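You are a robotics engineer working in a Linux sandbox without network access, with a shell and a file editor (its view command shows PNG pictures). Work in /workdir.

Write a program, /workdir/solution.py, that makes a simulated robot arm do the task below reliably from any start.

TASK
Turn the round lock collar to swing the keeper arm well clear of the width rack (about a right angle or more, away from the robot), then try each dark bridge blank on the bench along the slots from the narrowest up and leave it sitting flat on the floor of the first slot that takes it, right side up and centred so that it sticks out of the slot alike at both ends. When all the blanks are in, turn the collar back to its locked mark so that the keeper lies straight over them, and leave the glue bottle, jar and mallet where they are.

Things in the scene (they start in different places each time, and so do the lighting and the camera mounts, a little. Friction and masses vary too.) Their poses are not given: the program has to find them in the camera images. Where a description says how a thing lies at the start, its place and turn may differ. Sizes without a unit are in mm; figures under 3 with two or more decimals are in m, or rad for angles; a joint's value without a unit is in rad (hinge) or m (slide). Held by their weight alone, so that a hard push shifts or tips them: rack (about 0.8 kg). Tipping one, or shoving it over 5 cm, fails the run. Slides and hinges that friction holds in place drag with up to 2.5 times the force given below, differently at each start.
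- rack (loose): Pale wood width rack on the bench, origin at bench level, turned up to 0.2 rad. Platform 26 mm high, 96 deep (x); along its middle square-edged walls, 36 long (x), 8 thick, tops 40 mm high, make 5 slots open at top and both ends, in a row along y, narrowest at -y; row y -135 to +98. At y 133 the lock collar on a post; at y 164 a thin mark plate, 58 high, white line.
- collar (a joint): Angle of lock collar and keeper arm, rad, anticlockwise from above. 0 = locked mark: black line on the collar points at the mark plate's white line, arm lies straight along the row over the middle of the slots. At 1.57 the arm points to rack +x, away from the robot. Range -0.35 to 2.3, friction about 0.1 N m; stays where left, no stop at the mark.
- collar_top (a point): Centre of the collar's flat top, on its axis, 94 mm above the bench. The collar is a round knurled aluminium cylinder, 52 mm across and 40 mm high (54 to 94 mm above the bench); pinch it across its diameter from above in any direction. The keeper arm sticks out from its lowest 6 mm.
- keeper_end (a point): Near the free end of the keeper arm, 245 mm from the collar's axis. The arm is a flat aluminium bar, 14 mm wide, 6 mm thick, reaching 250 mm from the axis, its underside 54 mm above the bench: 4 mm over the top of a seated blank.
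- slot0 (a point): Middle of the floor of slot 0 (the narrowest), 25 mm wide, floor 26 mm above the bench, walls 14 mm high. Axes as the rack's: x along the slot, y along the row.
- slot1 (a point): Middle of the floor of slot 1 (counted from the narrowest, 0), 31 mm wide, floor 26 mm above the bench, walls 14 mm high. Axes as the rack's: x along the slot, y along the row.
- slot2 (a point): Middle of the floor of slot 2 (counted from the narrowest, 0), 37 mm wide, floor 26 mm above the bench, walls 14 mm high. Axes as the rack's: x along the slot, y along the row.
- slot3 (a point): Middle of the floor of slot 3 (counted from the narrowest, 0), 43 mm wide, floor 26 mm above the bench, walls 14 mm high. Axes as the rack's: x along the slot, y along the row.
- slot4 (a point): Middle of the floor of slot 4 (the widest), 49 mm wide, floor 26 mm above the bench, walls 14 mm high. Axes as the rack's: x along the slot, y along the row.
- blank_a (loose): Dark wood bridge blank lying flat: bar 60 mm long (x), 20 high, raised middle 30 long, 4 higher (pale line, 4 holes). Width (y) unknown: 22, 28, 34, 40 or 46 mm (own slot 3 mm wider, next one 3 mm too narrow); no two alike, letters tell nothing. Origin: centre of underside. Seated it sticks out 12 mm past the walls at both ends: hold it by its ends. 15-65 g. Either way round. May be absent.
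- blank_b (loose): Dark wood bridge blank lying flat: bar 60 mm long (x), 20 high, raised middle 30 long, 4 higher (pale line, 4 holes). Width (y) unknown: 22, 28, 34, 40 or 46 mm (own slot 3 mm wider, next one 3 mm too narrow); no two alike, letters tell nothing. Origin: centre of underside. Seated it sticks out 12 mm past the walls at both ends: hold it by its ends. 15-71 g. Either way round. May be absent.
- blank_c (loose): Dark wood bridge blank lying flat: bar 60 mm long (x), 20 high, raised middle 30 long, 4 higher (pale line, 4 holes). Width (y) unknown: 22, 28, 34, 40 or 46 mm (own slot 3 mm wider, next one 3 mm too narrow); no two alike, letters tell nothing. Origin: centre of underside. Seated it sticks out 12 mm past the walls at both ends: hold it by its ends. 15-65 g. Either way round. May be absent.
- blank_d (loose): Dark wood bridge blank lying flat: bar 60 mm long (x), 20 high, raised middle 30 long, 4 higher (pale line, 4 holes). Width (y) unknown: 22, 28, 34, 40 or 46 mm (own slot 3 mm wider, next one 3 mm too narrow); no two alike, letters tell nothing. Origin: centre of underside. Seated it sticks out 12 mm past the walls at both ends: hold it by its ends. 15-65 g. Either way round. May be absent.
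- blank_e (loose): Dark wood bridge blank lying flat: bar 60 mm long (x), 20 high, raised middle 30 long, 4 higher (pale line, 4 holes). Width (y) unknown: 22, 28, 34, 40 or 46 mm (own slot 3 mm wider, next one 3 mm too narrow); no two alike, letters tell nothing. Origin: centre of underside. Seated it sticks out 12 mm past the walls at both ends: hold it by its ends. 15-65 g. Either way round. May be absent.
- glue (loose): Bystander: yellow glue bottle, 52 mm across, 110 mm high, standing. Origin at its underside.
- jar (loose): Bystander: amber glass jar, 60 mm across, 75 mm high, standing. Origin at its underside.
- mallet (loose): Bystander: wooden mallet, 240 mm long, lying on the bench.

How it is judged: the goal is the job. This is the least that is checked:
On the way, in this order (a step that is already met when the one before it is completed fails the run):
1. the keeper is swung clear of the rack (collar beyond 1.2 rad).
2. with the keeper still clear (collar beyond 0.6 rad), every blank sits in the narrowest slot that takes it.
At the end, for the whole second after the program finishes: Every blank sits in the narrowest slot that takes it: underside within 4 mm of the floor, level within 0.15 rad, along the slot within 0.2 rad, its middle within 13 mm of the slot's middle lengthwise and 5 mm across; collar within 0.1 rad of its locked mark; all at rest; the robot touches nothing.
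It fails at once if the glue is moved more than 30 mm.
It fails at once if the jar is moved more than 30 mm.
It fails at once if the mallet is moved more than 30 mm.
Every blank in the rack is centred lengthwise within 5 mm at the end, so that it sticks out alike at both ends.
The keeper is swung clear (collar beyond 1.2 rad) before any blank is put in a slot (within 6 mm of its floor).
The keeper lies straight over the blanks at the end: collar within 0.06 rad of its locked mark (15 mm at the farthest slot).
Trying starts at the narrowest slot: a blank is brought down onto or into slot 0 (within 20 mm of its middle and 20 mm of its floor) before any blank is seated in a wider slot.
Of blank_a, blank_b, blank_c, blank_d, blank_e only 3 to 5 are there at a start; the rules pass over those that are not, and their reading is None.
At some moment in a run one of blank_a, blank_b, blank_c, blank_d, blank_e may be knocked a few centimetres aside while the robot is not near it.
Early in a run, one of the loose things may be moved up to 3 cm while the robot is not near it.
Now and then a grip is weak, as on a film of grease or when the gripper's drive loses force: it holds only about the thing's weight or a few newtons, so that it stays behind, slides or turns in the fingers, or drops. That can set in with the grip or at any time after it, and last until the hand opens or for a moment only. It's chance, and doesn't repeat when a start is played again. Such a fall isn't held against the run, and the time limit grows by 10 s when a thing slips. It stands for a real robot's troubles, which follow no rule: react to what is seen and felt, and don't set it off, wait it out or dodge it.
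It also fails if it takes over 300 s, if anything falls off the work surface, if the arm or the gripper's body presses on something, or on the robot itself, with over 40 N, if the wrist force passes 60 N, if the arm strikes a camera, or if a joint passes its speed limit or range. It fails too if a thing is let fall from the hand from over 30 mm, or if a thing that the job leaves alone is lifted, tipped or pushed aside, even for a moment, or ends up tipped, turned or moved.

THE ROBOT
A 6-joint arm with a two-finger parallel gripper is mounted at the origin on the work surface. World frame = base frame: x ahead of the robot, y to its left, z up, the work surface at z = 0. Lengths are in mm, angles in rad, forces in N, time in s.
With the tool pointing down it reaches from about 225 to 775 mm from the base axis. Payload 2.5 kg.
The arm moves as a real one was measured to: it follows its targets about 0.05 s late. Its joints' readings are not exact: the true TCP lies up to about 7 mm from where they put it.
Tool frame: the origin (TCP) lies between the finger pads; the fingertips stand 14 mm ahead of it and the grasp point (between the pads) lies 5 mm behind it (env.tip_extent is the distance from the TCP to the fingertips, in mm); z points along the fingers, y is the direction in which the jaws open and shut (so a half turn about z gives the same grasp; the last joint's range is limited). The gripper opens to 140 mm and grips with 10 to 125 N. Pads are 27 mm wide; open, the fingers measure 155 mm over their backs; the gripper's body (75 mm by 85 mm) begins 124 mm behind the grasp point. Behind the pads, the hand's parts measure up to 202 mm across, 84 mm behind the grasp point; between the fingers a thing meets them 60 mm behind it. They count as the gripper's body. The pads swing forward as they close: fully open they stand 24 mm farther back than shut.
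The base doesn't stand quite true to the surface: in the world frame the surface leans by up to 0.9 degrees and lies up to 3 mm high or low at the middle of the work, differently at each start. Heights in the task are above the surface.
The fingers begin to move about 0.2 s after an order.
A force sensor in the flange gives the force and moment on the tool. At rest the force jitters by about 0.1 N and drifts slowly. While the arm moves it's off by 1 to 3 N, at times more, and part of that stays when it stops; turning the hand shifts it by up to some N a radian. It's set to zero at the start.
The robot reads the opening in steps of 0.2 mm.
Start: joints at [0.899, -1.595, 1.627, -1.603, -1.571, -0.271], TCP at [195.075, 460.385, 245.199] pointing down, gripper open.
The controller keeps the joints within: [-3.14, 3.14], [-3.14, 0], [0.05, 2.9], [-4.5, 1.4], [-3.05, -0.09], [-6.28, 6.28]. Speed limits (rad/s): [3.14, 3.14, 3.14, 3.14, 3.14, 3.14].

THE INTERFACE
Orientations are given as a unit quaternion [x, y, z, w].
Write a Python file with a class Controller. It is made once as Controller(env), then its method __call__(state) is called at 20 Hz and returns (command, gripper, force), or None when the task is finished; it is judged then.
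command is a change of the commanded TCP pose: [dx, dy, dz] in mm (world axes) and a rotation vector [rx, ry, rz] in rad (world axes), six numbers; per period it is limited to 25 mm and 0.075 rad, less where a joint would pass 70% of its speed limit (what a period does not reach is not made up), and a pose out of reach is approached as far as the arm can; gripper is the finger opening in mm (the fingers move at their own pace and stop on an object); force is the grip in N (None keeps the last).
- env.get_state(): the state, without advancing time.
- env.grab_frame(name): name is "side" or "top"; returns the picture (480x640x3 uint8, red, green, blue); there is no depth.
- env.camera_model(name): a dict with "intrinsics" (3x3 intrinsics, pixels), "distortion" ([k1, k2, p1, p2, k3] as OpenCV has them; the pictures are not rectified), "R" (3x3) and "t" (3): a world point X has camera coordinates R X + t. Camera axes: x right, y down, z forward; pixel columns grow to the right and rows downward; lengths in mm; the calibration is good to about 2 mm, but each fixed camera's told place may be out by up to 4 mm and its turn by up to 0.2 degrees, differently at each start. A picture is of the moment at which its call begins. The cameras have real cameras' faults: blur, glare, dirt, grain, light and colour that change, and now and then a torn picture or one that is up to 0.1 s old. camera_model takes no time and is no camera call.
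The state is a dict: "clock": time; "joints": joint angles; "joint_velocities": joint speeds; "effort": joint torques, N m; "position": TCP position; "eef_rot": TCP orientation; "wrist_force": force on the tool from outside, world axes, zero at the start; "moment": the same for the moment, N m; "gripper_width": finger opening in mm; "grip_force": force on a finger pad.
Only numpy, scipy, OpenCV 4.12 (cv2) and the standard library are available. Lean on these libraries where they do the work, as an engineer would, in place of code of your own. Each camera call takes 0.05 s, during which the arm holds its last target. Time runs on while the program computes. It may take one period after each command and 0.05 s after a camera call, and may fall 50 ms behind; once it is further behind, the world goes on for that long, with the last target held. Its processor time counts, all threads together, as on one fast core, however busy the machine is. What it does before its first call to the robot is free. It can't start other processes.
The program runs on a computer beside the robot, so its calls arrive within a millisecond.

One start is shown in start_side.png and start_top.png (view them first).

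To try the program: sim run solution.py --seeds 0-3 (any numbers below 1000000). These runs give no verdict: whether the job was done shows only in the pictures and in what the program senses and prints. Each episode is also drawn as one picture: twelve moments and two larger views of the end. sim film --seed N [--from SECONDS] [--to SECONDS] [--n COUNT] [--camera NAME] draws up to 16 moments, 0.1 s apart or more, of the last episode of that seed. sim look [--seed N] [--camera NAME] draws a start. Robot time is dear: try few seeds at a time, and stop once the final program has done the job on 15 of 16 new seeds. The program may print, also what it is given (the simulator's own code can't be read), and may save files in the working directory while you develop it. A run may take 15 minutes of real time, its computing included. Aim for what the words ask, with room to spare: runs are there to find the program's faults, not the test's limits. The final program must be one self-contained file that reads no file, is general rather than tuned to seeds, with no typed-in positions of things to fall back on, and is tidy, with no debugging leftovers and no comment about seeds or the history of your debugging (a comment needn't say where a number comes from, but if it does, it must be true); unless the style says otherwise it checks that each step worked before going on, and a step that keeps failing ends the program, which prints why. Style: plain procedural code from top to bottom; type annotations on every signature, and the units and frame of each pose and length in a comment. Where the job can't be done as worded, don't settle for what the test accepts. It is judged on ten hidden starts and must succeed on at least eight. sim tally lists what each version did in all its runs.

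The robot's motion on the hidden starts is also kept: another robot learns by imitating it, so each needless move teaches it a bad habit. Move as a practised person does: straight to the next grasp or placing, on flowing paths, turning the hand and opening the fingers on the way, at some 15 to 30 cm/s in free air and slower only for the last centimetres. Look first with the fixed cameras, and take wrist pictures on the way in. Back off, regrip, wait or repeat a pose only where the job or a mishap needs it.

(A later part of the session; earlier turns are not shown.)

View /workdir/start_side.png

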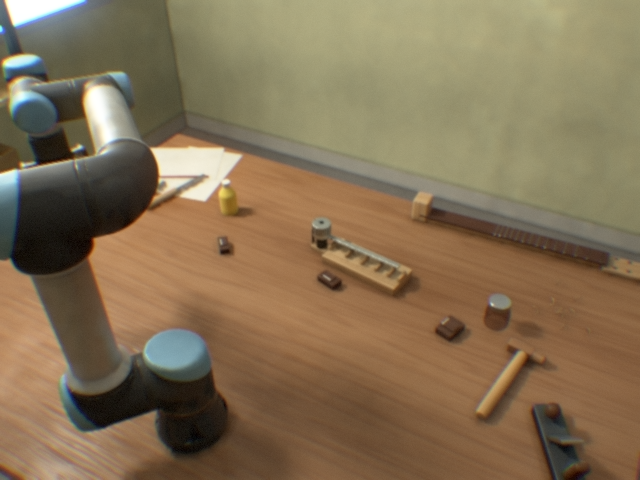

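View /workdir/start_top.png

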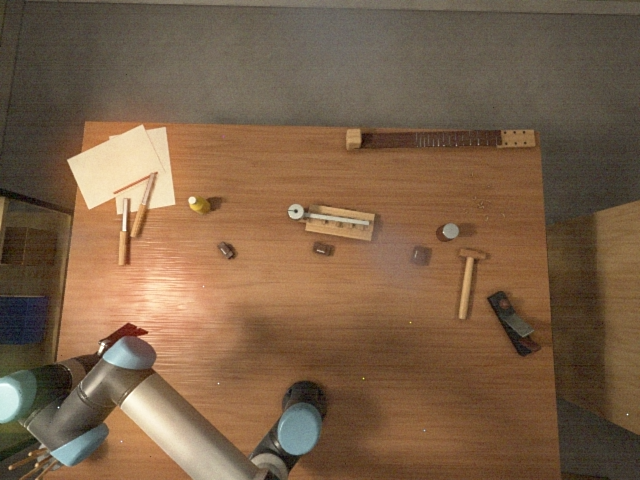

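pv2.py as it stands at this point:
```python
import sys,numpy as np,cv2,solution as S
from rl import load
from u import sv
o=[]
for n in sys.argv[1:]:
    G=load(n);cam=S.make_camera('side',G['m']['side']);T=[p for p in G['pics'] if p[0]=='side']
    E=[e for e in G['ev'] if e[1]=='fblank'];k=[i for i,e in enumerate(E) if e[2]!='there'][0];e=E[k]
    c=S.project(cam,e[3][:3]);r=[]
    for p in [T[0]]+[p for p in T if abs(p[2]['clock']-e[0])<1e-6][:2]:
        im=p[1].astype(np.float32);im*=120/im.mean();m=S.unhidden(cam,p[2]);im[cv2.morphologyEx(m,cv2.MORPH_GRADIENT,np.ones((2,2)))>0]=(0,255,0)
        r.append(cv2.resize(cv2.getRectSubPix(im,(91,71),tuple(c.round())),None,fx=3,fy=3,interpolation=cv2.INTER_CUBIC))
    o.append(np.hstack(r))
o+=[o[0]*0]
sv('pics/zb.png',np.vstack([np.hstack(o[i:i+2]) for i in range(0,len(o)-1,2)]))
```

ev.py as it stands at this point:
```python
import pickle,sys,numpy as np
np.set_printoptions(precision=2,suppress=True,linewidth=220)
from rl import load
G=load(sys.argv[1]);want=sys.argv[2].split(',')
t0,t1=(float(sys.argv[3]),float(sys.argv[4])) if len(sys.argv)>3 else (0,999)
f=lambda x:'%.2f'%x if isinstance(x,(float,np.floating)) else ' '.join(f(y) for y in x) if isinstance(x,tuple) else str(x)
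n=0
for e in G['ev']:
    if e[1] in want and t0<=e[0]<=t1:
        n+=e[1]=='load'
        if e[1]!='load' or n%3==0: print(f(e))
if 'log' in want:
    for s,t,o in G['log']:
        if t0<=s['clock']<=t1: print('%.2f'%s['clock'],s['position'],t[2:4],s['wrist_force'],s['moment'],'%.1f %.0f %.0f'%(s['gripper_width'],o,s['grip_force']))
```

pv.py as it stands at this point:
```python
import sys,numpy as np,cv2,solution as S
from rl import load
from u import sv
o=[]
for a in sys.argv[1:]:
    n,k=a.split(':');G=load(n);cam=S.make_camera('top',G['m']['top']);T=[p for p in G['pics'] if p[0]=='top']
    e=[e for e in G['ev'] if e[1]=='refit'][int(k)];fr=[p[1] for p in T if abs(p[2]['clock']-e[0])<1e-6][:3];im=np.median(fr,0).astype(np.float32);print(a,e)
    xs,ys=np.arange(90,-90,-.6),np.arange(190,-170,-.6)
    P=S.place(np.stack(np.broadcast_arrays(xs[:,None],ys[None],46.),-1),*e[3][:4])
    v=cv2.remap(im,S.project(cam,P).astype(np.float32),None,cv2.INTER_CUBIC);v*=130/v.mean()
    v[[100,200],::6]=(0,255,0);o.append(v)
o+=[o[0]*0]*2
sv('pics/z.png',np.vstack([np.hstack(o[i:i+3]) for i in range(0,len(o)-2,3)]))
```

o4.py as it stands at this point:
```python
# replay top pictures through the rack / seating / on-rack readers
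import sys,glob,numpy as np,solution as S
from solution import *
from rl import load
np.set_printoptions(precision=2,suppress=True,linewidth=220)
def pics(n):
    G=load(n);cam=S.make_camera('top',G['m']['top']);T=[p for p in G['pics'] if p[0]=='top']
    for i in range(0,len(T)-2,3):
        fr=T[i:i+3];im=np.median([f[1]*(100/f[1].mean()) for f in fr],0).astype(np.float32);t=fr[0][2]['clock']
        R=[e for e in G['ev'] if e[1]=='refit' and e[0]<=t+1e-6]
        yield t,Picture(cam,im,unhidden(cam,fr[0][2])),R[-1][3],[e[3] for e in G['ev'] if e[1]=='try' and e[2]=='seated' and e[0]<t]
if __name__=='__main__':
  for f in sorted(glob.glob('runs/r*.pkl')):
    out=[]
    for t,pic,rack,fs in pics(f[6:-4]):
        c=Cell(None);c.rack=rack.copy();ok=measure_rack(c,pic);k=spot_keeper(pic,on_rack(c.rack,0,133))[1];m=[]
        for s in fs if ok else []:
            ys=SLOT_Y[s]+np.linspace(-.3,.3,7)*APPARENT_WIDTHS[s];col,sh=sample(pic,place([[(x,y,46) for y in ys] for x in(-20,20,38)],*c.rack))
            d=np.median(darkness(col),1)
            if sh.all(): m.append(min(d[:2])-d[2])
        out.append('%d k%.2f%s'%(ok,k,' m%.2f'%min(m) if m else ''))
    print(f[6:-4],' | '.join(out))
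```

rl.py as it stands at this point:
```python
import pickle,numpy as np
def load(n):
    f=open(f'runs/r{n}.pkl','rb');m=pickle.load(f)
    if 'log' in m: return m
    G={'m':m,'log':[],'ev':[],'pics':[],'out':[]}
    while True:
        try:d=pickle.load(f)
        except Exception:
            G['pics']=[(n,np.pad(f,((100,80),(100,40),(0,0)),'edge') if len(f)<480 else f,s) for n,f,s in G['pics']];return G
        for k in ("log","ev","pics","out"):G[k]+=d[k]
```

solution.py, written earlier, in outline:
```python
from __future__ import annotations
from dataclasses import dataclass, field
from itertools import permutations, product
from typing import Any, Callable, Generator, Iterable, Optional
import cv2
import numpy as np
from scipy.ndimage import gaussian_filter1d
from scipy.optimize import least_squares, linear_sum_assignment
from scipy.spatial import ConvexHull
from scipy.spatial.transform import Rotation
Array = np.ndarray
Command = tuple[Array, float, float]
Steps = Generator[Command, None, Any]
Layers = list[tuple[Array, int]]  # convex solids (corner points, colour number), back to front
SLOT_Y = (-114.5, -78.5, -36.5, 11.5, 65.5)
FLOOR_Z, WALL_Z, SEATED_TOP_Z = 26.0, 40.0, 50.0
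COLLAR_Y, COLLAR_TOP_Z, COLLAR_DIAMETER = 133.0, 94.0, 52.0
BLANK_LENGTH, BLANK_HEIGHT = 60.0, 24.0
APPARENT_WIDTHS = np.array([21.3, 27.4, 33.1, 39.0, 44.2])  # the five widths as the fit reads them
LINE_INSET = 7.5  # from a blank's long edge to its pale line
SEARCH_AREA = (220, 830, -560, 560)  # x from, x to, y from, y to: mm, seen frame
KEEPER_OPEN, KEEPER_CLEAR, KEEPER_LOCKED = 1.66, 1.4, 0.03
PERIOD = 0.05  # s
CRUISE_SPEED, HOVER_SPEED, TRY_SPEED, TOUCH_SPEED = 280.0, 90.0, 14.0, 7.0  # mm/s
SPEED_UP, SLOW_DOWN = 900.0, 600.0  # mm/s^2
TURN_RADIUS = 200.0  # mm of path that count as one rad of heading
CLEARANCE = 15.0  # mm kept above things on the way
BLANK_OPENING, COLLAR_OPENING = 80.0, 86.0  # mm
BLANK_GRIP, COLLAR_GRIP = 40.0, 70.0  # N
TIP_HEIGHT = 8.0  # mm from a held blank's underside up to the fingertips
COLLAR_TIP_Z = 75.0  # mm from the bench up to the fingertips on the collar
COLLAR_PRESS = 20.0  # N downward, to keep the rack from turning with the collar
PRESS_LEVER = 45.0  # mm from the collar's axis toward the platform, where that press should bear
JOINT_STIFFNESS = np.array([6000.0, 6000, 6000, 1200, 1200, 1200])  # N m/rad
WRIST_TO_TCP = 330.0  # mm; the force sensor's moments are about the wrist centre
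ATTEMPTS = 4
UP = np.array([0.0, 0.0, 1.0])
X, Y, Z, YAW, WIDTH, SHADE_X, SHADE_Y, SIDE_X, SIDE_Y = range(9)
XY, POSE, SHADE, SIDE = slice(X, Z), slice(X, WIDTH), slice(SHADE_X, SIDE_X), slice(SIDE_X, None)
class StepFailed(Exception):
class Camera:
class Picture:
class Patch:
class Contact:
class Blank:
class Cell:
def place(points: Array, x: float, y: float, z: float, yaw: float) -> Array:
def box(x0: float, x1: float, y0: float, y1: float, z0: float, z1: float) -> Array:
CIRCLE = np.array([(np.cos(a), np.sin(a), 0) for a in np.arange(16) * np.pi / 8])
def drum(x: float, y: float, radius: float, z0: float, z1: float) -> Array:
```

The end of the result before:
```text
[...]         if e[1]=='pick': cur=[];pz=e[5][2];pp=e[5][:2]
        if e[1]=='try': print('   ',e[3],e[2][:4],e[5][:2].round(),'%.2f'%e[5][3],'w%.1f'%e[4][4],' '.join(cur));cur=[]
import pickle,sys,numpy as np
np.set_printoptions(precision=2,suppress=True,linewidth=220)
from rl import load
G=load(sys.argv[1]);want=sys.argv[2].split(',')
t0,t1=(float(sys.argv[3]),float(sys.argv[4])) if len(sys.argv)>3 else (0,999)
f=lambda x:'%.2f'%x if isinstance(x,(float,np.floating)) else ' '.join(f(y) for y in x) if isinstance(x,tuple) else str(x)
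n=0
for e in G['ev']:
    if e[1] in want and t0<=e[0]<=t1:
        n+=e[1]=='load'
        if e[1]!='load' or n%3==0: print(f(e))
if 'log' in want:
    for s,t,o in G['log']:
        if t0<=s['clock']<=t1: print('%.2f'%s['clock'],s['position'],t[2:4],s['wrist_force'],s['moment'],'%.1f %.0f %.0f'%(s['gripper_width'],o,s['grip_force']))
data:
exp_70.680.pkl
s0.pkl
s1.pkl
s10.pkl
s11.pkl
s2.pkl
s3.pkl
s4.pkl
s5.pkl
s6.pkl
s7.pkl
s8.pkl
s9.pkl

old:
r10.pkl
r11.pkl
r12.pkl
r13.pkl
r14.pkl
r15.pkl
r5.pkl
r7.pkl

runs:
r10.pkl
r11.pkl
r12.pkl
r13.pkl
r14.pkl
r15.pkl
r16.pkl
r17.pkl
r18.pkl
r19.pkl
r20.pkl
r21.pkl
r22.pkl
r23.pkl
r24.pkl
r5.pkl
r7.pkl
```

```bash
cd /workdir && export OMP_NUM_THREADS=1 OPENBLAS_NUM_THREADS=1; python3 pv2.py 18 21 24 17 23 22; for n in 17 23; do python3 ev.py $n seat,refit | head -50; done; python3 pv.py 17:6 23:6 23:5 12:3 12:4 7:3
```

View /workdir/pics/zb.png

View /workdir/pics/z.png

```text
0.00 refit True [ 633.21 -126.41    0.     -0.05]
10.80 refit True [ 633.09 -125.66    0.     -0.06]
16.60 refit True [ 633.14 -125.57    0.     -0.06]
16.60 seat 0 -0.01
26.12 refit True [ 633.04 -125.54    0.     -0.06]
26.12 seat 0 0.55
26.12 seat 2 0.97
28.82 refit True [ 632.93 -125.4     0.     -0.06]
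28.82 seat 0 0.78
28.82 seat 2 1.13
38.02 refit True [ 632.89 -125.4     0.     -0.06]
38.02 seat 0 1.03
38.02 seat 2 1.26
38.02 seat 3 0.34
50.77 refit True [ 633.09 -125.53    0.     -0.06]
50.77 seat 0 -1.80
50.77 seat 4 inf
50.77 seat 2 0.84
50.77 seat 3 0.30
59.07 refit True [ 633.06 -125.48    0.     -0.05]
59.07 seat 0 inf
59.07 seat 2 0.91
59.07 seat 3 0.70
65.52 refit True [ 632.55 -125.95    0.     -0.06]
65.52 seat 2 1.59
65.52 seat 3 1.12
69.57 refit True [ 633.4  -125.57    0.     -0.05]
69.57 seat 2 0.95
69.57 seat 3 0.38
76.02 refit True [ 632.74 -126.21    0.     -0.05]
76.02 seat 2 1.69
76.02 seat 3 0.95
83.12 refit False [ 632.74 -126.21    0.     -0.05]
92.72 refit True [ 633.45 -125.43    0.     -0.05]
92.72 seat 0 -2.19
92.72 seat 4 inf
92.72 seat 2 0.49
92.72 seat 3 0.17
101.02 refit True [ 633.31 -125.67    0.     -0.05]
101.02 seat 0 -2.14
101.02 seat 2 0.74
101.02 seat 3 0.51
107.57 refit False [ 633.31 -125.67    0.     -0.05]
117.17 refit True [ 633.36 -125.43    0.     -0.04]
117.17 seat 0 -2.46
117.17 seat 4 inf
117.17 seat 2 0.43
117.17 seat 3 0.34
125.42 refit True [ 633.24 -125.58    0.     -0.04]
125.42 seat 0 -2.32
0.00 refit True [652.81 -24.25   0.    -0.16]
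10.55 refit True [652.93 -24.79   0.    -0.16]
21.10 refit True [652.93 -24.41   0.    -0.16]
21.10 seat 0 0.05
24.98 refit True [653.03 -24.16   0.    -0.16]
24.98 seat 0 None
30.63 refit True [652.89 -24.35   0.    -0.16]
30.63 seat 1 0.84
30.63 seat 0 1.47
35.98 refit True [652.83 -24.44   0.    -0.16]
35.98 seat 2 -0.44
35.98 seat 1 0.88
35.98 seat 0 2.02
41.53 refit True [652.84 -24.44   0.    -0.16]
41.53 seat 3 -1.71
41.53 seat 2 -0.39
41.53 seat 1 1.14
41.53 seat 0 1.49
52.28 refit True [652.86 -24.15   0.    -0.16]
52.28 seat 3 -1.79
52.28 seat 2 -0.80
52.28 seat 4 inf
52.28 seat 1 0.44
52.28 seat 0 0.14
60.38 refit True [652.69 -24.46   0.    -0.15]
60.38 seat 3 -1.80
60.38 seat 2 -0.61
60.38 seat 1 0.89
60.38 seat 0 1.28
66.68 refit False [652.69 -24.46   0.    -0.15]
76.23 refit True [652.64 -24.02   0.    -0.15]
76.23 seat 3 -2.01
76.23 seat 2 -0.76
76.23 seat 4 inf
76.23 seat 1 0.45
76.23 seat 0 0.54
84.33 refit True [652.48 -24.28   0.    -0.15]
84.33 seat 3 -1.90
84.33 seat 2 -0.69
84.33 seat 1 1.70
84.33 seat 0 1.06
90.63 refit False [652.48 -24.28   0.    -0.15]
100.18 refit True [652.27 -23.9    0.    -0.15]
100.18 seat 3 -1.91
100.18 seat 2 -0.93
100.18 seat 4 inf
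100.18 seat 1 1.38
100.18 seat 0 0.70
108.28 refit True [652.11 -24.07   0.    -0.14]
108.28 seat 3 -2.03
17:6 (50.7667, 'refit', True, array([ 6.33088814e+02, -1.25532193e+02,  0.00000000e+00, -5.54478275e-02]))
23:6 (41.5333, 'refit', True, array([ 6.52836420e+02, -2.44361781e+01,  0.00000000e+00, -1.56804661e-01]))
23:5 (35.9833, 'refit', True, array([ 6.52831853e+02, -2.44366302e+01,  0.00000000e+00, -1.57335895e-01]))
12:3 (25.35, 'refit', True, array([ 6.26557491e+02,  1.01225476e+02,  0.00000000e+00, -1.21420469e-01]))
12:4 (30.35, 'refit', True, array([ 6.25821879e+02,  1.01205320e+02,  0.00000000e+00, -1.26377520e-01]))
7:3 (24.9, 'refit', True, array([ 6.73831055e+02, -4.40400731e-01,  0.00000000e+00, -1.10758409e-01]))
```

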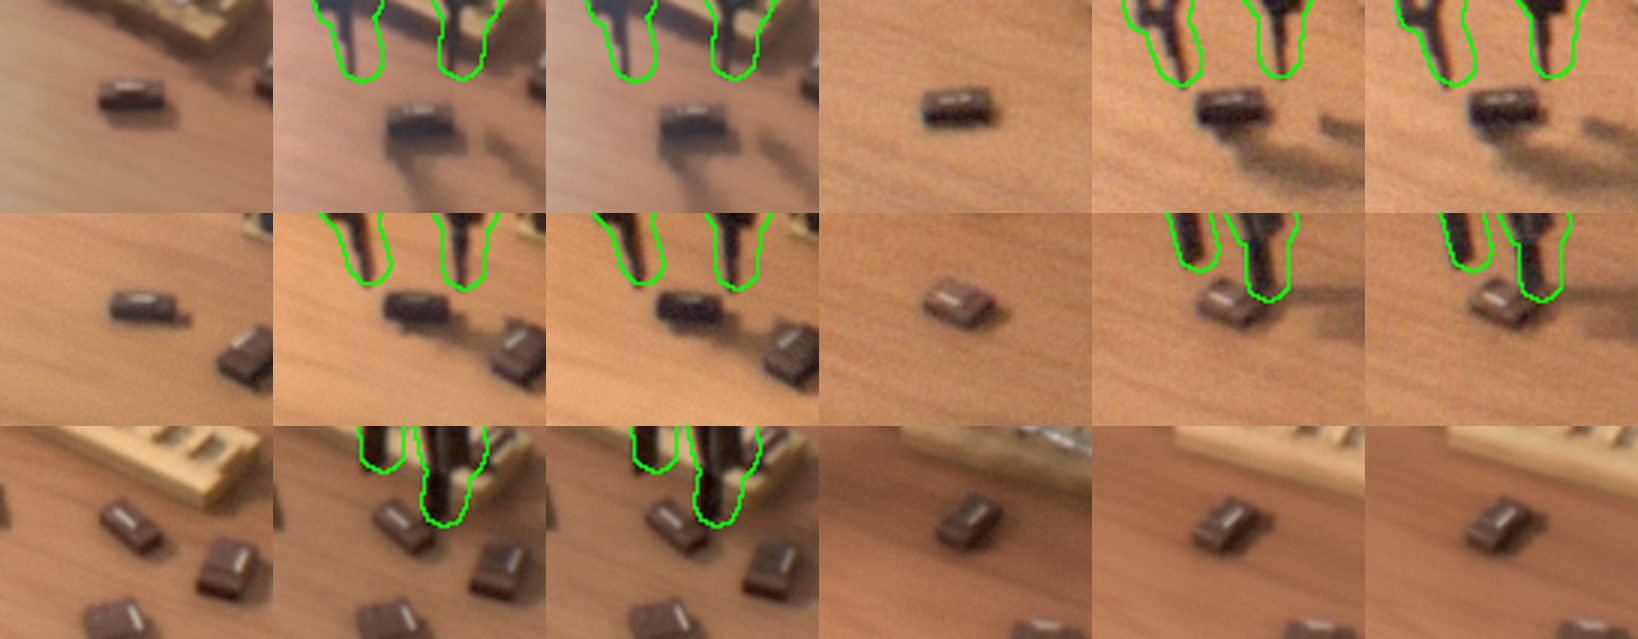

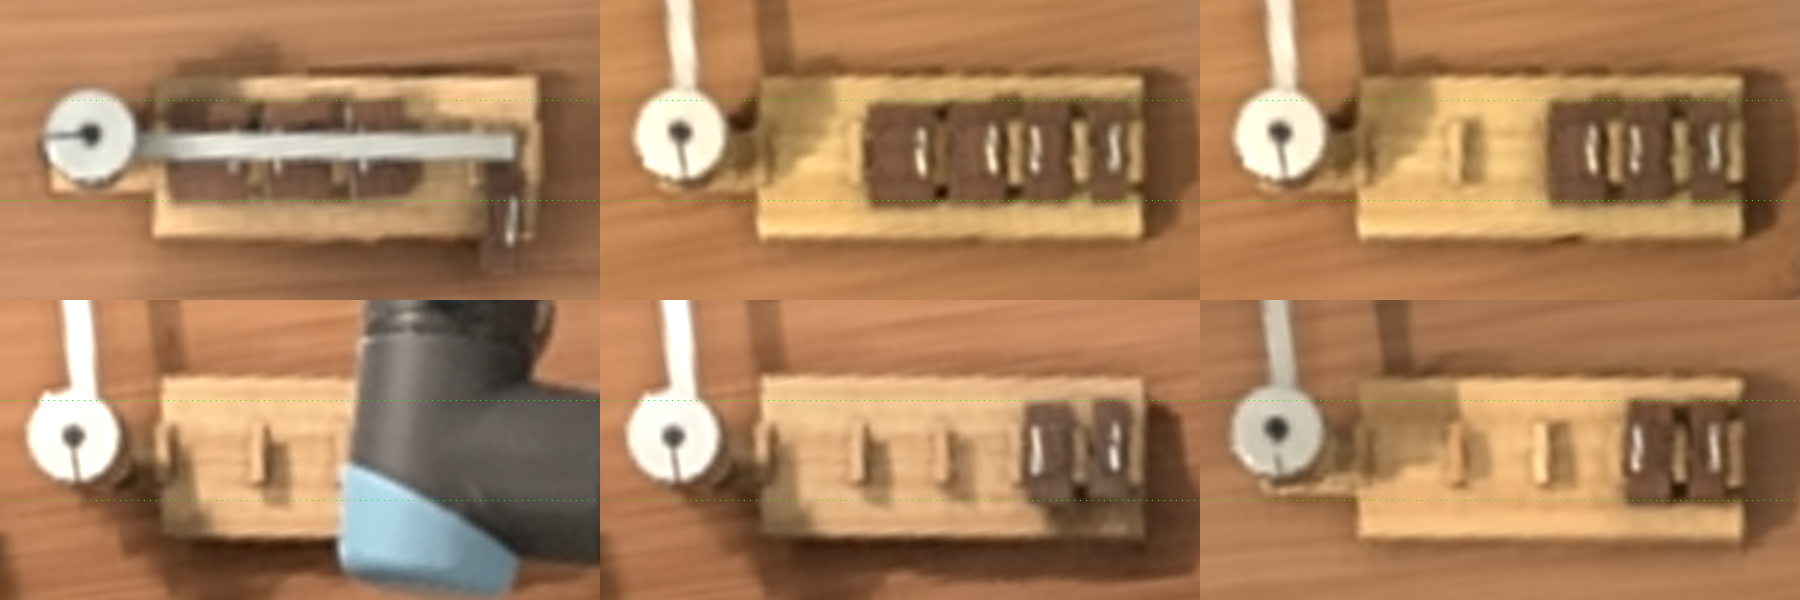

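```bash
cd /workdir && export OMP_NUM_THREADS=1 OPENBLAS_NUM_THREADS=1; cat > o5.py <<'E'
import glob,numpy as np,solution as S
from solution import *
from o4 import pics
def yel(c):
    l=np.log(c+5); return l[...,1]-0.5*(l[...,0]+l[...,2])
F=[];E=[]
for f in sorted(glob.glob('runs/r*.pkl')):
    out=[];fe=[];ee=[]
    for t,pic,rack,fs in pics(f[6:-4]):
        c=Cell(None);c.rack=rack.copy()
        if not measure_rack(c,pic): continue
        col,sh=sample(pic,place([[(x,y,26) for y in range(-128,92,6)] for x in(-41,41)],*c.rack));ref=np.median(yel(col)[sh>0])
        for s in range(5):
            ys=SLOT_Y[s]+np.linspace(-.3,.3,7)*APPARENT_WIDTHS[s];col,sh=sample(pic,place([[(x,y,46) for y in ys] for x in(-24,-21,-18,18,21,24)],*c.rack))
            if not sh.all(): continue
            v=ref-yel(col.reshape(2,-1,3).mean(1))
            m=[]
            for sg,z in((1,46),(-1,30)):
                P=place([(30*sg,y,z) for y in ys],*c.rack);N=place([(sg,0,0)]*7,0,0,0,c.rack[3])
                for ft in(darkness,lambda c:-np.log(c[...,1]+5)-3*yel(c)):
                    m.append(np.median(find_edges(pic,P,N,ft,9)[0]))
            (fe if s in fs else ee).append(v)
            if s in fs: F.append((f[6:-4],t,s,*v,*m))
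    fe=np.array(fe);ee=np.array(ee)
    print(f[6:-4],'filled',np.sort(fe.min(1))[:6] if len(fe) else '', np.median(fe) if len(fe) else '','empty',np.sort(ee.max(1))[-4:])
for r in F:
    if r[0] in('17','23','19','22','16') and r[1]<55: print(r[0],'%.0f'%r[1],r[2],np.array(r[3:]))
A=np.array([r[5:] for r in F]);print(np.median(A,0),np.percentile(np.abs(A-np.median(A,0)),[50,90,97],axis=0))
for i,j in((0,2),(1,3)): d=A[:,i]+A[:,j];print(np.percentile(d,[2,10,50,90,98]))
E
python3 o5.py
```

```text
10 filled [0.09 0.09 0.09 0.09 0.09 0.1 ] 0.0962919 empty [0.   0.   0.   0.01]
11 filled [0.06 0.06 0.07 0.07 0.08 0.08] 0.083209395 empty [0.05 0.06 0.08 0.08]
12 filled [-0.    0.05  0.05  0.05  0.05  0.06] 0.059665203 empty [0.01 0.02 0.02 0.02]
13 filled [0.08 0.08 0.09 0.09 0.09 0.09] 0.09189761 empty [0.02 0.02 0.02 0.02]
14 filled [0.04 0.05 0.06 0.06 0.06 0.06] 0.057033062 empty [0.03 0.04 0.04 0.05]
15 filled [0.07 0.07 0.07 0.07 0.08 0.08] 0.079971194 empty [-0. -0. -0. -0.]
16 filled [0.05 0.06 0.06 0.07 0.07 0.07] 0.09021139 empty [0.04 0.04 0.04 0.05]
17 filled [-0.01 -0.01 -0.    0.05  0.05  0.06] 0.07667148 empty [0.   0.   0.01 0.02]
18 filled [0.08 0.08 0.08 0.08 0.08 0.08] 0.09548414 empty [0.01 0.04 0.05 0.06]
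19 filled [0.07 0.07 0.08 0.08 0.08 0.08] 0.08307588 empty [0.   0.02 0.03 0.03]
20 filled [0.07 0.07 0.07 0.07 0.08 0.08] 0.08211732 empty [0.02 0.02 0.02 0.03]
21 filled [0.05 0.05 0.05 0.05] 0.05657935 empty [0.01 0.01 0.02 0.02]
22 filled [0.07 0.07 0.07 0.07 0.07 0.07] 0.07648921 empty [0.   0.01 0.02 0.03]
23 filled [0.07 0.08 0.08 0.08 0.08 0.08] 0.09486234 empty [-0.   -0.    0.02  0.07]
24 filled   empty [0.02 0.05 0.06 0.06]
5 filled [0.07 0.07 0.07 0.07 0.07 0.07] 0.076043725 empty [0.02 0.02 0.03 0.1 ]
7 filled [0.04 0.07 0.08 0.08 0.08 0.08] 0.07962251 empty [0.   0.   0.01 0.01]
16 21 0 [ 0.11  0.06 -0.34 -0.73  0.43 -1.01]
16 26 0 [ 0.09  0.05 -0.36 -0.67  0.89  0.47]
16 26 1 [ 0.1   0.07  0.56 -0.78  4.73  2.17]
16 32 0 [ 0.09  0.08  0.01 -0.36  0.82  0.42]
16 32 1 [ 0.1   0.08  0.54 -0.8   2.33 -0.  ]
16 32 2 [ 0.1   0.08 -0.11 -0.41  2.97  1.47]
16 39 0 [ 0.09  0.07 -0.59 -0.9   1.14  1.14]
16 39 1 [ 0.1   0.08  0.29 -0.06  2.57  1.29]
16 39 2 [ 0.1   0.09 -0.49 -1.03  3.09  2.11]
16 39 3 [ 0.1   0.09 -0.93 -1.34  4.63  3.39]
16 49 0 [ 0.13  0.08 -0.51 -1.46  1.24  0.79]
16 49 1 [ 0.11  0.06 -0.44 -0.72  1.91  1.52]
16 49 2 [ 0.09  0.09 -0.7  -1.06  3.12  1.81]
16 49 3 [ 0.09  0.08 -1.32 -2.04  3.07  1.77]
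16 49 4 [ 0.1   0.07 -0.67 -0.87  2.35  1.71]
17 17 0 [ 0.07  0.07 -0.   -0.2  -2.13 -2.54]
17 26 0 [ 0.07  0.07  0.51  0.   -2.19 -2.64]
17 26 2 [ 0.08  0.08  0.97  0.65 -1.25 -1.9 ]
17 29 0 [ 0.07  0.07  0.71  0.44 -0.34 -1.23]
17 29 2 [ 0.08  0.08  1.11  0.8  -4.58 -4.71]
17 38 0 [ 0.06  0.07  0.94  0.17 -1.68 -2.28]
17 38 2 [ 0.08  0.08  1.21  0.95 -4.55 -4.48]
17 38 3 [ 0.08  0.08  0.34 -0.45 -1.12 -1.41]
17 51 0 [ 0.08 -0.   -1.8  -1.3  -5.54 -5.  ]
17 51 2 [ 0.08  0.08  0.85  0.62 -4.25 -3.82]
17 51 3 [ 0.08  0.08  0.33 -0.35 -2.18 -2.61]
17 51 4 [ 0.08  0.07  1.81  0.74 -0.15 -0.82]
19 16 0 [ 0.08  0.07  1.41  1.09 -2.08 -2.29]
19 23 0 [ 0.08  0.08  1.14  1.02 -2.16 -2.47]
19 23 2 [ 0.08  0.08 -0.53 -0.65 -0.05 -0.36]
19 34 0 [ 0.08  0.08  1.21  1.04 -2.08 -2.36]
19 34 2 [ 0.09  0.08 -0.54 -0.8  -0.22 -0.72]
19 38 0 [ 0.08  0.08  1.22  0.83 -2.02 -2.4 ]
19 38 2 [ 0.08  0.08 -0.59 -0.9   0.02 -0.56]
19 45 0 [ 0.08  0.08  1.28  0.79 -1.68 -2.09]
19 45 2 [ 0.09  0.08 -0.43 -0.78 -0.51 -0.92]
19 45 3 [ 0.09  0.09  0.28 -0.15  0.28 -0.08]
22 23 0 [ 0.07  0.07  0.24 -0.17 -0.7  -2.57]
22 27 0 [ 0.07  0.07 -0.47 -0.88 -0.99 -1.74]
22 38 0 [ 0.07  0.07  0.24 -0.09 -0.74 -2.36]
22 43 0 [ 0.07  0.07 -0.42 -0.87 -1.06 -1.98]
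22 49 0 [ 0.07  0.07 -0.08 -0.47 -0.41 -2.  ]
22 49 1 [ 0.08  0.08  1.23  0.71 -0.57 -1.72]
22 54 0 [ 0.07  0.07  0.36 -0.31 -1.04 -2.66]
22 54 1 [ 0.07  0.07  1.12  0.79 -1.15 -2.24]
22 54 2 [ 0.08  0.08  0.72 -0.19  0.26 -1.62]
23 21 0 [ 0.09  0.08  0.05 -1.04 -0.46 -1.15]
23 31 0 [ 0.09  0.09  1.47  0.08 -0.6  -1.39]
23 31 1 [ 0.11  0.1   0.83  0.   -0.74 -1.6 ]
23 36 0 [ 0.09  0.09  2.03  0.84 -0.69 -1.95]
23 36 1 [ 0.1   0.1   0.89  0.14 -1.02 -1.84]
23 36 2 [ 0.11  0.1  -0.43 -1.23  0.21 -0.75]
23 42 0 [ 0.08  0.08  1.53  0.08 -0.58 -1.48]
23 42 1 [ 0.1   0.09  1.14  0.18 -0.78 -1.49]
23 42 2 [ 0.1   0.09 -0.39 -1.01  0.46 -0.44]
23 42 3 [ 0.11  0.09 -1.66 -2.26  2.06  0.97]
23 52 0 [ 0.09  0.07  0.15 -0.56  0.03 -1.97]
23 52 1 [ 0.1   0.09  0.43 -0.16 -0.68 -2.04]
23 52 2 [ 0.1   0.09 -0.79 -1.75  0.74 -0.22]
23 52 3 [ 0.11  0.09 -1.79 -2.51  2.53  1.42]
23 52 4 [0.11 0.11 4.02 0.88 0.79 0.08]
[ 0.27 -0.24  0.14 -0.36] [[0.78 0.68 1.1  1.16]
 [2.18 1.8  3.64 3.08]
 [2.78 2.44 5.12 4.98]]
[-3.38 -1.05  0.37  3.8   5.25]
[-3.8  -2.5  -0.8   2.02  3.77]
```

```bash
cd /workdir && export OMP_NUM_THREADS=1 OPENBLAS_NUM_THREADS=1; cat > o6.py <<'E'
import glob,numpy as np,solution as S
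from solution import *
from rl import load
np.set_printoptions(precision=2,suppress=True,linewidth=220)
def cases(n):
    G=load(n);cam=S.make_camera('side',G['m']['side']);T=[p for p in G['pics'] if p[0]=='side']
    E=[e for e in G['ev'] if e[1]=='fblank']
    def P(fr):
        im=np.median([f[1]*(100/f[1].mean()) for f in fr],0).astype(np.float32);return Picture(cam,im,unhidden(cam,fr[0][2]))
    ref=P(T[:3]);first=[e[3] for e in E if e[0]==E[0][0]]
    for e in E:
        fr=[p for p in T if abs(p[2]['clock']-e[0])<1e-6]
        if not fr or e[3][2]>0 or e[0]>60: continue
        rack=[r[3] for r in G['ev'] if r[1]=='refit' and r[0]<=e[0]][-1]
        yield e,P(fr[-1:]),ref,rack,[l for l in first if np.linalg.norm(l[:2]-e[3][:2])>55]
if __name__=='__main__':
  rng=np.random.default_rng(0);A=[];B=[]
  for f in sorted(glob.glob('runs/r*.pkl')):
    for e,pic,ref,rack,oth in cases(f[6:-4]):
        c=Cell(None);c.rack=rack;avoid=rack_solids(c)+[footprint(pic.camera,o,6) for o in oth]
        def st(look):
            r=[]
            for p in(blank_patch(pic,look,4,avoid),cut_patch(pic,[footprint(pic.camera,look)],2,avoid)):
                if p.share<.5: return None
                l=fit([p],look,{X:8,Y:8,YAW:.3},2);r+=[misfit(p,look),np.linalg.norm(l[:2]-look[:2])]
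            q=cut_patch(ref,[footprint(pic.camera,look)],1,avoid)
            return r
        r=st(e[3])
        if r is None: continue
        A.append(r)
        if r[0]>.25 or r[1]>2.5 or r[2]>.25 or r[3]>2.5: print(f[6:-4],'%.1f'%e[0],e[2],np.array(r))
        l=e[3].copy();l[:2]+=direction(rng.uniform(0,7))*rng.uniform(8,40);l[3]+=rng.normal()*.2;r=st(l)
        if r: B.append(r)
  print(np.percentile(A,[50,90,97,100],axis=0));print(np.percentile(B,[0,1,3,10,50],axis=0));B=np.array(B)
  print(len(B),B[(B[:,2]<.55)&(B[:,3]<4)])
E
python3 o6.py
```

```text
12 7.3 there [0.26 1.42 0.2  0.84]
14 9.9 there [0.29 0.05 0.15 0.52]
16 10.0 there [0.26 1.12 0.16 2.04]
16 20.3 there [0.19 2.48 0.15 2.82]
18 9.9 lost [0.32 9.39 0.18 4.94]
18 42.8 lost [0.18 4.02 0.13 3.84]
18 47.6 lost [0.15 4.08 0.1  3.73]
18 52.5 lost [0.14 3.93 0.09 3.55]
18 57.5 lost [0.15 3.95 0.09 3.57]
[[0.05 0.25 0.06 0.37]
 [0.15 1.13 0.11 1.16]
 [0.23 2.16 0.18 2.11]
 [0.32 9.39 0.24 4.94]]
[[0.13 0.59 0.09 0.16]
 [0.17 1.   0.17 0.6 ]
 [0.2  1.47 0.19 1.12]
 [0.27 3.34 0.23 2.36]
 [0.42 7.61 0.4  6.36]]
291 [[ 0.31  3.46  0.34  2.64]
 [ 0.5   1.01  0.53  3.64]
 [ 0.34  3.34  0.44  2.42]
 [ 0.48  9.88  0.49  3.24]
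 [ 0.15  1.45  0.22  1.97]
 [ 0.52  8.87  0.55  3.11]
 [ 0.59  4.28  0.52  2.18]
 [ 0.57 10.69  0.42  1.94]
 [ 0.39  2.07  0.32  3.83]
 [ 0.2   1.99  0.09  1.31]
 [ 0.32  4.06  0.28  3.51]
 [ 0.59  6.41  0.51  3.74]
 [ 0.35  3.24  0.35  2.27]
 [ 0.39  9.22  0.45  1.86]
 [ 0.28  1.6   0.3   2.01]
 [ 0.4   7.05  0.16  2.02]
 [ 0.3   4.7   0.24  2.09]
 [ 0.35  8.29  0.38  2.68]
 [ 0.58  7.17  0.38  3.11]
 [ 0.35  4.53  0.29  3.06]
 [ 0.3   5.37  0.31  3.15]
 [ 0.13  1.34  0.18  1.17]
 [ 0.27  4.97  0.15  2.36]
 [ 0.48  4.89  0.44  0.46]
 [ 0.33  3.41  0.34  3.68]
 [ 0.22  0.64  0.21  0.62]
 [ 0.24  6.83  0.24  3.56]
 [ 0.45  1.35  0.41  0.84]
 [ 0.34  2.25  0.41  1.39]
 [ 0.34  1.36  0.27  0.34]
 [ 0.48 10.78  0.5   2.4 ]
 [ 0.27  1.71  0.29  0.88]
 [ 0.31  2.49  0.28  1.74]
 [ 0.63  5.02  0.53  3.9 ]
 [ 0.51  3.04  0.53  2.87]
 [ 0.41  3.22  0.45  2.36]
 [ 0.5   3.39  0.4   2.05]
 [ 0.47  7.95  0.44  3.56]
 [ 0.33  5.95  0.34  2.91]
 [ 0.41  7.02  0.38  3.83]
 [ 0.29  4.73  0.24  2.94]
 [ 0.27  3.44  0.17  0.88]
 [ 0.4   7.42  0.25  3.45]
 [ 0.42  7.93  0.28  3.55]
 [ 0.32  4.05  0.42  3.63]
 [ 0.29  4.44  0.22  3.26]
 [ 0.45  3.57  0.48  1.64]
 [ 0.45  2.3   0.49  3.19]
 [ 0.48  5.3   0.38  3.85]
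 [ 0.41  4.87  0.5   2.62]
 [ 0.61  7.72  0.48  0.63]
 [ 0.19  1.47  0.17  1.01]
 [ 0.46  7.51  0.5   2.96]
 [ 0.5   4.59  0.52  3.97]
 [ 0.52  4.1   0.4   1.99]
 [ 0.47  4.93  0.28  1.58]
 [ 0.35  5.88  0.27  3.93]
 [ 0.54  5.09  0.4   1.45]
 [ 0.37  6.67  0.39  3.54]
 [ 0.42  3.26  0.51  3.43]
 [ 0.47  8.16  0.42  2.63]
 [ 0.56  8.68  0.52  3.99]
 [ 0.19  5.17  0.17  2.25]]
```

```bash
cd /workdir && export OMP_NUM_THREADS=1 OPENBLAS_NUM_THREADS=1; cat > o7.py <<'E'
from o6 import *
from dataclasses import replace
rng=np.random.default_rng(0);A=[];B=[];D=[]
def feats(im):
    l=np.log(im+5);g=l.mean(2);r=l[...,0];b=l[...,2]
    hp=lambda x,s:cv2.GaussianBlur(x,(0,0),.7)-cv2.GaussianBlur(x,(0,0),s)
    return [r,hp(r,3),hp(b,3),hp(g,2)]
for f in sorted(glob.glob('runs/r*.pkl')):
    R=None
    for e,pic,ref,rack,oth in cases(f[6:-4]):
        if R is None: R=feats(ref.image)
        c=Cell(None);c.rack=rack;avoid=rack_solids(c)+[footprint(pic.camera,o,6) for o in oth]
        N=feats(pic.image);look=e[3]
        p=cut_patch(pic,[footprint(pic.camera,look)],1,avoid)
        if p.share<.5: continue
        h,w=p.grid.shape[1:];v,u=np.divmod(p.keep,w);v=v+p.origin[1];u=u+p.origin[0]
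        def st(du,dv): return [np.corrcoef(a[v,u],b[v+dv,u+du])[0,1] for a,b in zip(R,N)]
        r=st(0,0)
        if min(r)<.7: print(f[6:-4],'%.1f'%e[0],e[2],'%.2f'%p.share,np.array(r))
        if min(r)>.45:
          A.append(r)
          for k in range(4):
            d=rng.uniform(6,40);s=np.round(project(pic.camera,look[:3]+np.append(direction(rng.uniform(0,7))*d,0))-project(pic.camera,look[:3])).astype(int)
            B.append(st(*s));D.append(d)
print(np.percentile(A,[0,1,3,10,50],axis=0));B=np.array(B);D=np.array(D)
for a,b in((6,10),(10,15),(15,20),(20,40)): print(a,b,np.percentile(B[(D>a)&(D<b)],[50,90,100],axis=0).ravel())
E
python3 o7.py; python3 ev.py 18 fblank,refit,pick,frack | head -30
```

```text
10 28.7 moved 0.87 [0.04 0.01 0.03 0.06]
10 29.6 there 0.77 [ 0.12 -0.02  0.02  0.03]
11 27.5 moved 1.00 [0.48 0.52 0.35 0.31]
11 29.7 there 0.96 [0.47 0.5  0.37 0.32]
18 9.9 lost 0.99 [ 0.31 -0.28 -0.21 -0.13]
18 13.1 there 1.00 [-0.42 -0.31 -0.24 -0.11]
18 16.9 there 0.98 [-0.42 -0.32 -0.27 -0.12]
19 34.1 there 1.00 [ 0.06 -0.23 -0.17 -0.09]
19 37.4 there 0.70 [ 0.07 -0.32 -0.26 -0.21]
20 8.2 moved 1.00 [ 0.06 -0.37 -0.33 -0.36]
20 24.1 there 0.70 [ 0.   -0.31 -0.28 -0.33]
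20 31.9 there 0.89 [-0.03 -0.39 -0.33 -0.37]
20 34.3 there 0.88 [ 0.32 -0.39 -0.35 -0.39]
22 8.1 moved 1.00 [ 0.57 -0.04 -0.03 -0.15]
22 16.7 there 1.00 [ 0.59 -0.04 -0.03 -0.16]
22 22.6 there 1.00 [ 0.52 -0.13 -0.1  -0.22]
22 37.9 there 1.00 [ 0.53 -0.11 -0.08 -0.2 ]
22 47.1 there 1.00 [ 0.59 -0.03 -0.04 -0.17]
22 48.3 there 0.83 [ 0.54 -0.05 -0.02 -0.15]
[[0.82 0.72 0.71 0.75]
 [0.83 0.73 0.73 0.76]
 [0.86 0.83 0.77 0.78]
 [0.91 0.9  0.88 0.89]
 [0.99 0.99 0.97 0.97]]
6 10 [0.77 0.52 0.47 0.35 0.86 0.71 0.69 0.64 0.94 0.89 0.88 0.83]
10 15 [0.62 0.21 0.17 0.04 0.73 0.51 0.49 0.38 0.83 0.67 0.65 0.56]
15 20 [ 0.46 -0.   -0.04 -0.09  0.66  0.37  0.36  0.28  0.86  0.69  0.59  0.56]
20 40 [ 0.26 -0.05 -0.05 -0.02  0.54  0.26  0.22  0.22  0.75  0.53  0.5   0.47]
0.00 refit True [630.29  63.73   0.    -0.17]
3.62 frack False 0
8.03 fblank there [478.92 -25.88   0.     2.03  18.65  -0.75  -1.05   1.45   5.79]
8.03 fblank there [ 538.58 -219.48    0.      1.2    38.31   -0.58   -1.17    1.75    4.4 ]
8.03 fblank there [505.67 192.56   0.     1.2   43.98  -0.7   -0.94   2.64   6.75]
8.03 fblank there [393.27 249.69   0.     4.84  30.46  -0.75  -0.88  -1.65   4.89]
8.03 fblank there [ 564.5  -133.45    0.      0.08   29.3    -0.53   -1.31    2.65    5.39]
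9.88 fblank lost [478.92 -25.88   0.     2.03  18.65  -0.75  -1.05   1.45   5.79]
10.53 pick False [478.92 -25.88   0.     2.03  18.65  -0.75  -1.05   1.45   5.79] [1. 0. 0. 0. 0.] [480.79 -31.53  51.93  -1.13  -0.     0.  ]
13.07 refit True [630.23  64.34   0.    -0.17]
13.07 fblank there [456.33 -52.78   0.     2.07  18.67  -0.72  -1.12   0.73   5.18]
13.07 fblank there [ 538.54 -219.54    0.      1.2    38.3    -0.58   -1.17    1.72    4.39]
13.07 fblank there [505.67 192.49   0.     1.2   44.    -0.7   -0.94   2.69   6.85]
13.07 fblank there [393.26 249.72   0.     4.84  30.49  -0.75  -0.88  -1.69   4.89]
13.07 fblank there [ 564.37 -133.53    0.      0.09   29.46   -0.54   -1.29    2.95    5.57]
16.88 fblank there [456.33 -52.78   0.     2.07  18.67  -0.72  -1.12   0.73   5.18]
18.43 refit True [630.16  64.37   0.    -0.17]
18.68 pick True [456.33 -52.78   0.     2.07  18.67  -0.72  -1.12   0.73   5.18] [1. 0. 0. 0. 0.] [460.37 -55.69  23.39  -1.07   0.     0.  ]
20.32 frack False 0
22.62 fblank there [ 538.54 -219.54    0.      1.2    38.3    -0.58   -1.17    1.72    4.39]
22.62 fblank there [505.67 192.49   0.     1.2   44.    -0.7   -0.94   2.69   6.85]
22.62 fblank there [393.26 249.72   0.     4.84  30.49  -0.75  -0.88  -1.69   4.89]
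22.62 fblank there [ 564.37 -133.53    0.      0.09   29.46   -0.54   -1.29    2.95    5.57]
23.57 fblank there [ 538.54 -219.54    0.      1.2    38.3    -0.58   -1.17    1.72    4.39]
23.57 fblank there [ 564.37 -133.53    0.      0.09   29.46   -0.54   -1.29    2.95    5.57]
24.07 refit True [630.35  64.38   0.    -0.17]
24.32 pick True [ 564.37 -133.53    0.      0.09   29.46   -0.54   -1.29    2.95    5.57] [0. 1. 0. 0. 0.] [ 568.41 -136.43   24.51    0.09    0.      0.  ]
27.32 fblank there [ 538.54 -219.54    0.      1.2    38.3    -0.58   -1.17    1.72    4.39]
27.32 fblank there [505.67 192.49   0.     1.2   44.    -0.7   -0.94   2.69   6.85]
27.32 fblank there [393.26 249.72   0.     4.84  30.49  -0.75  -0.88  -1.69   4.89]
```

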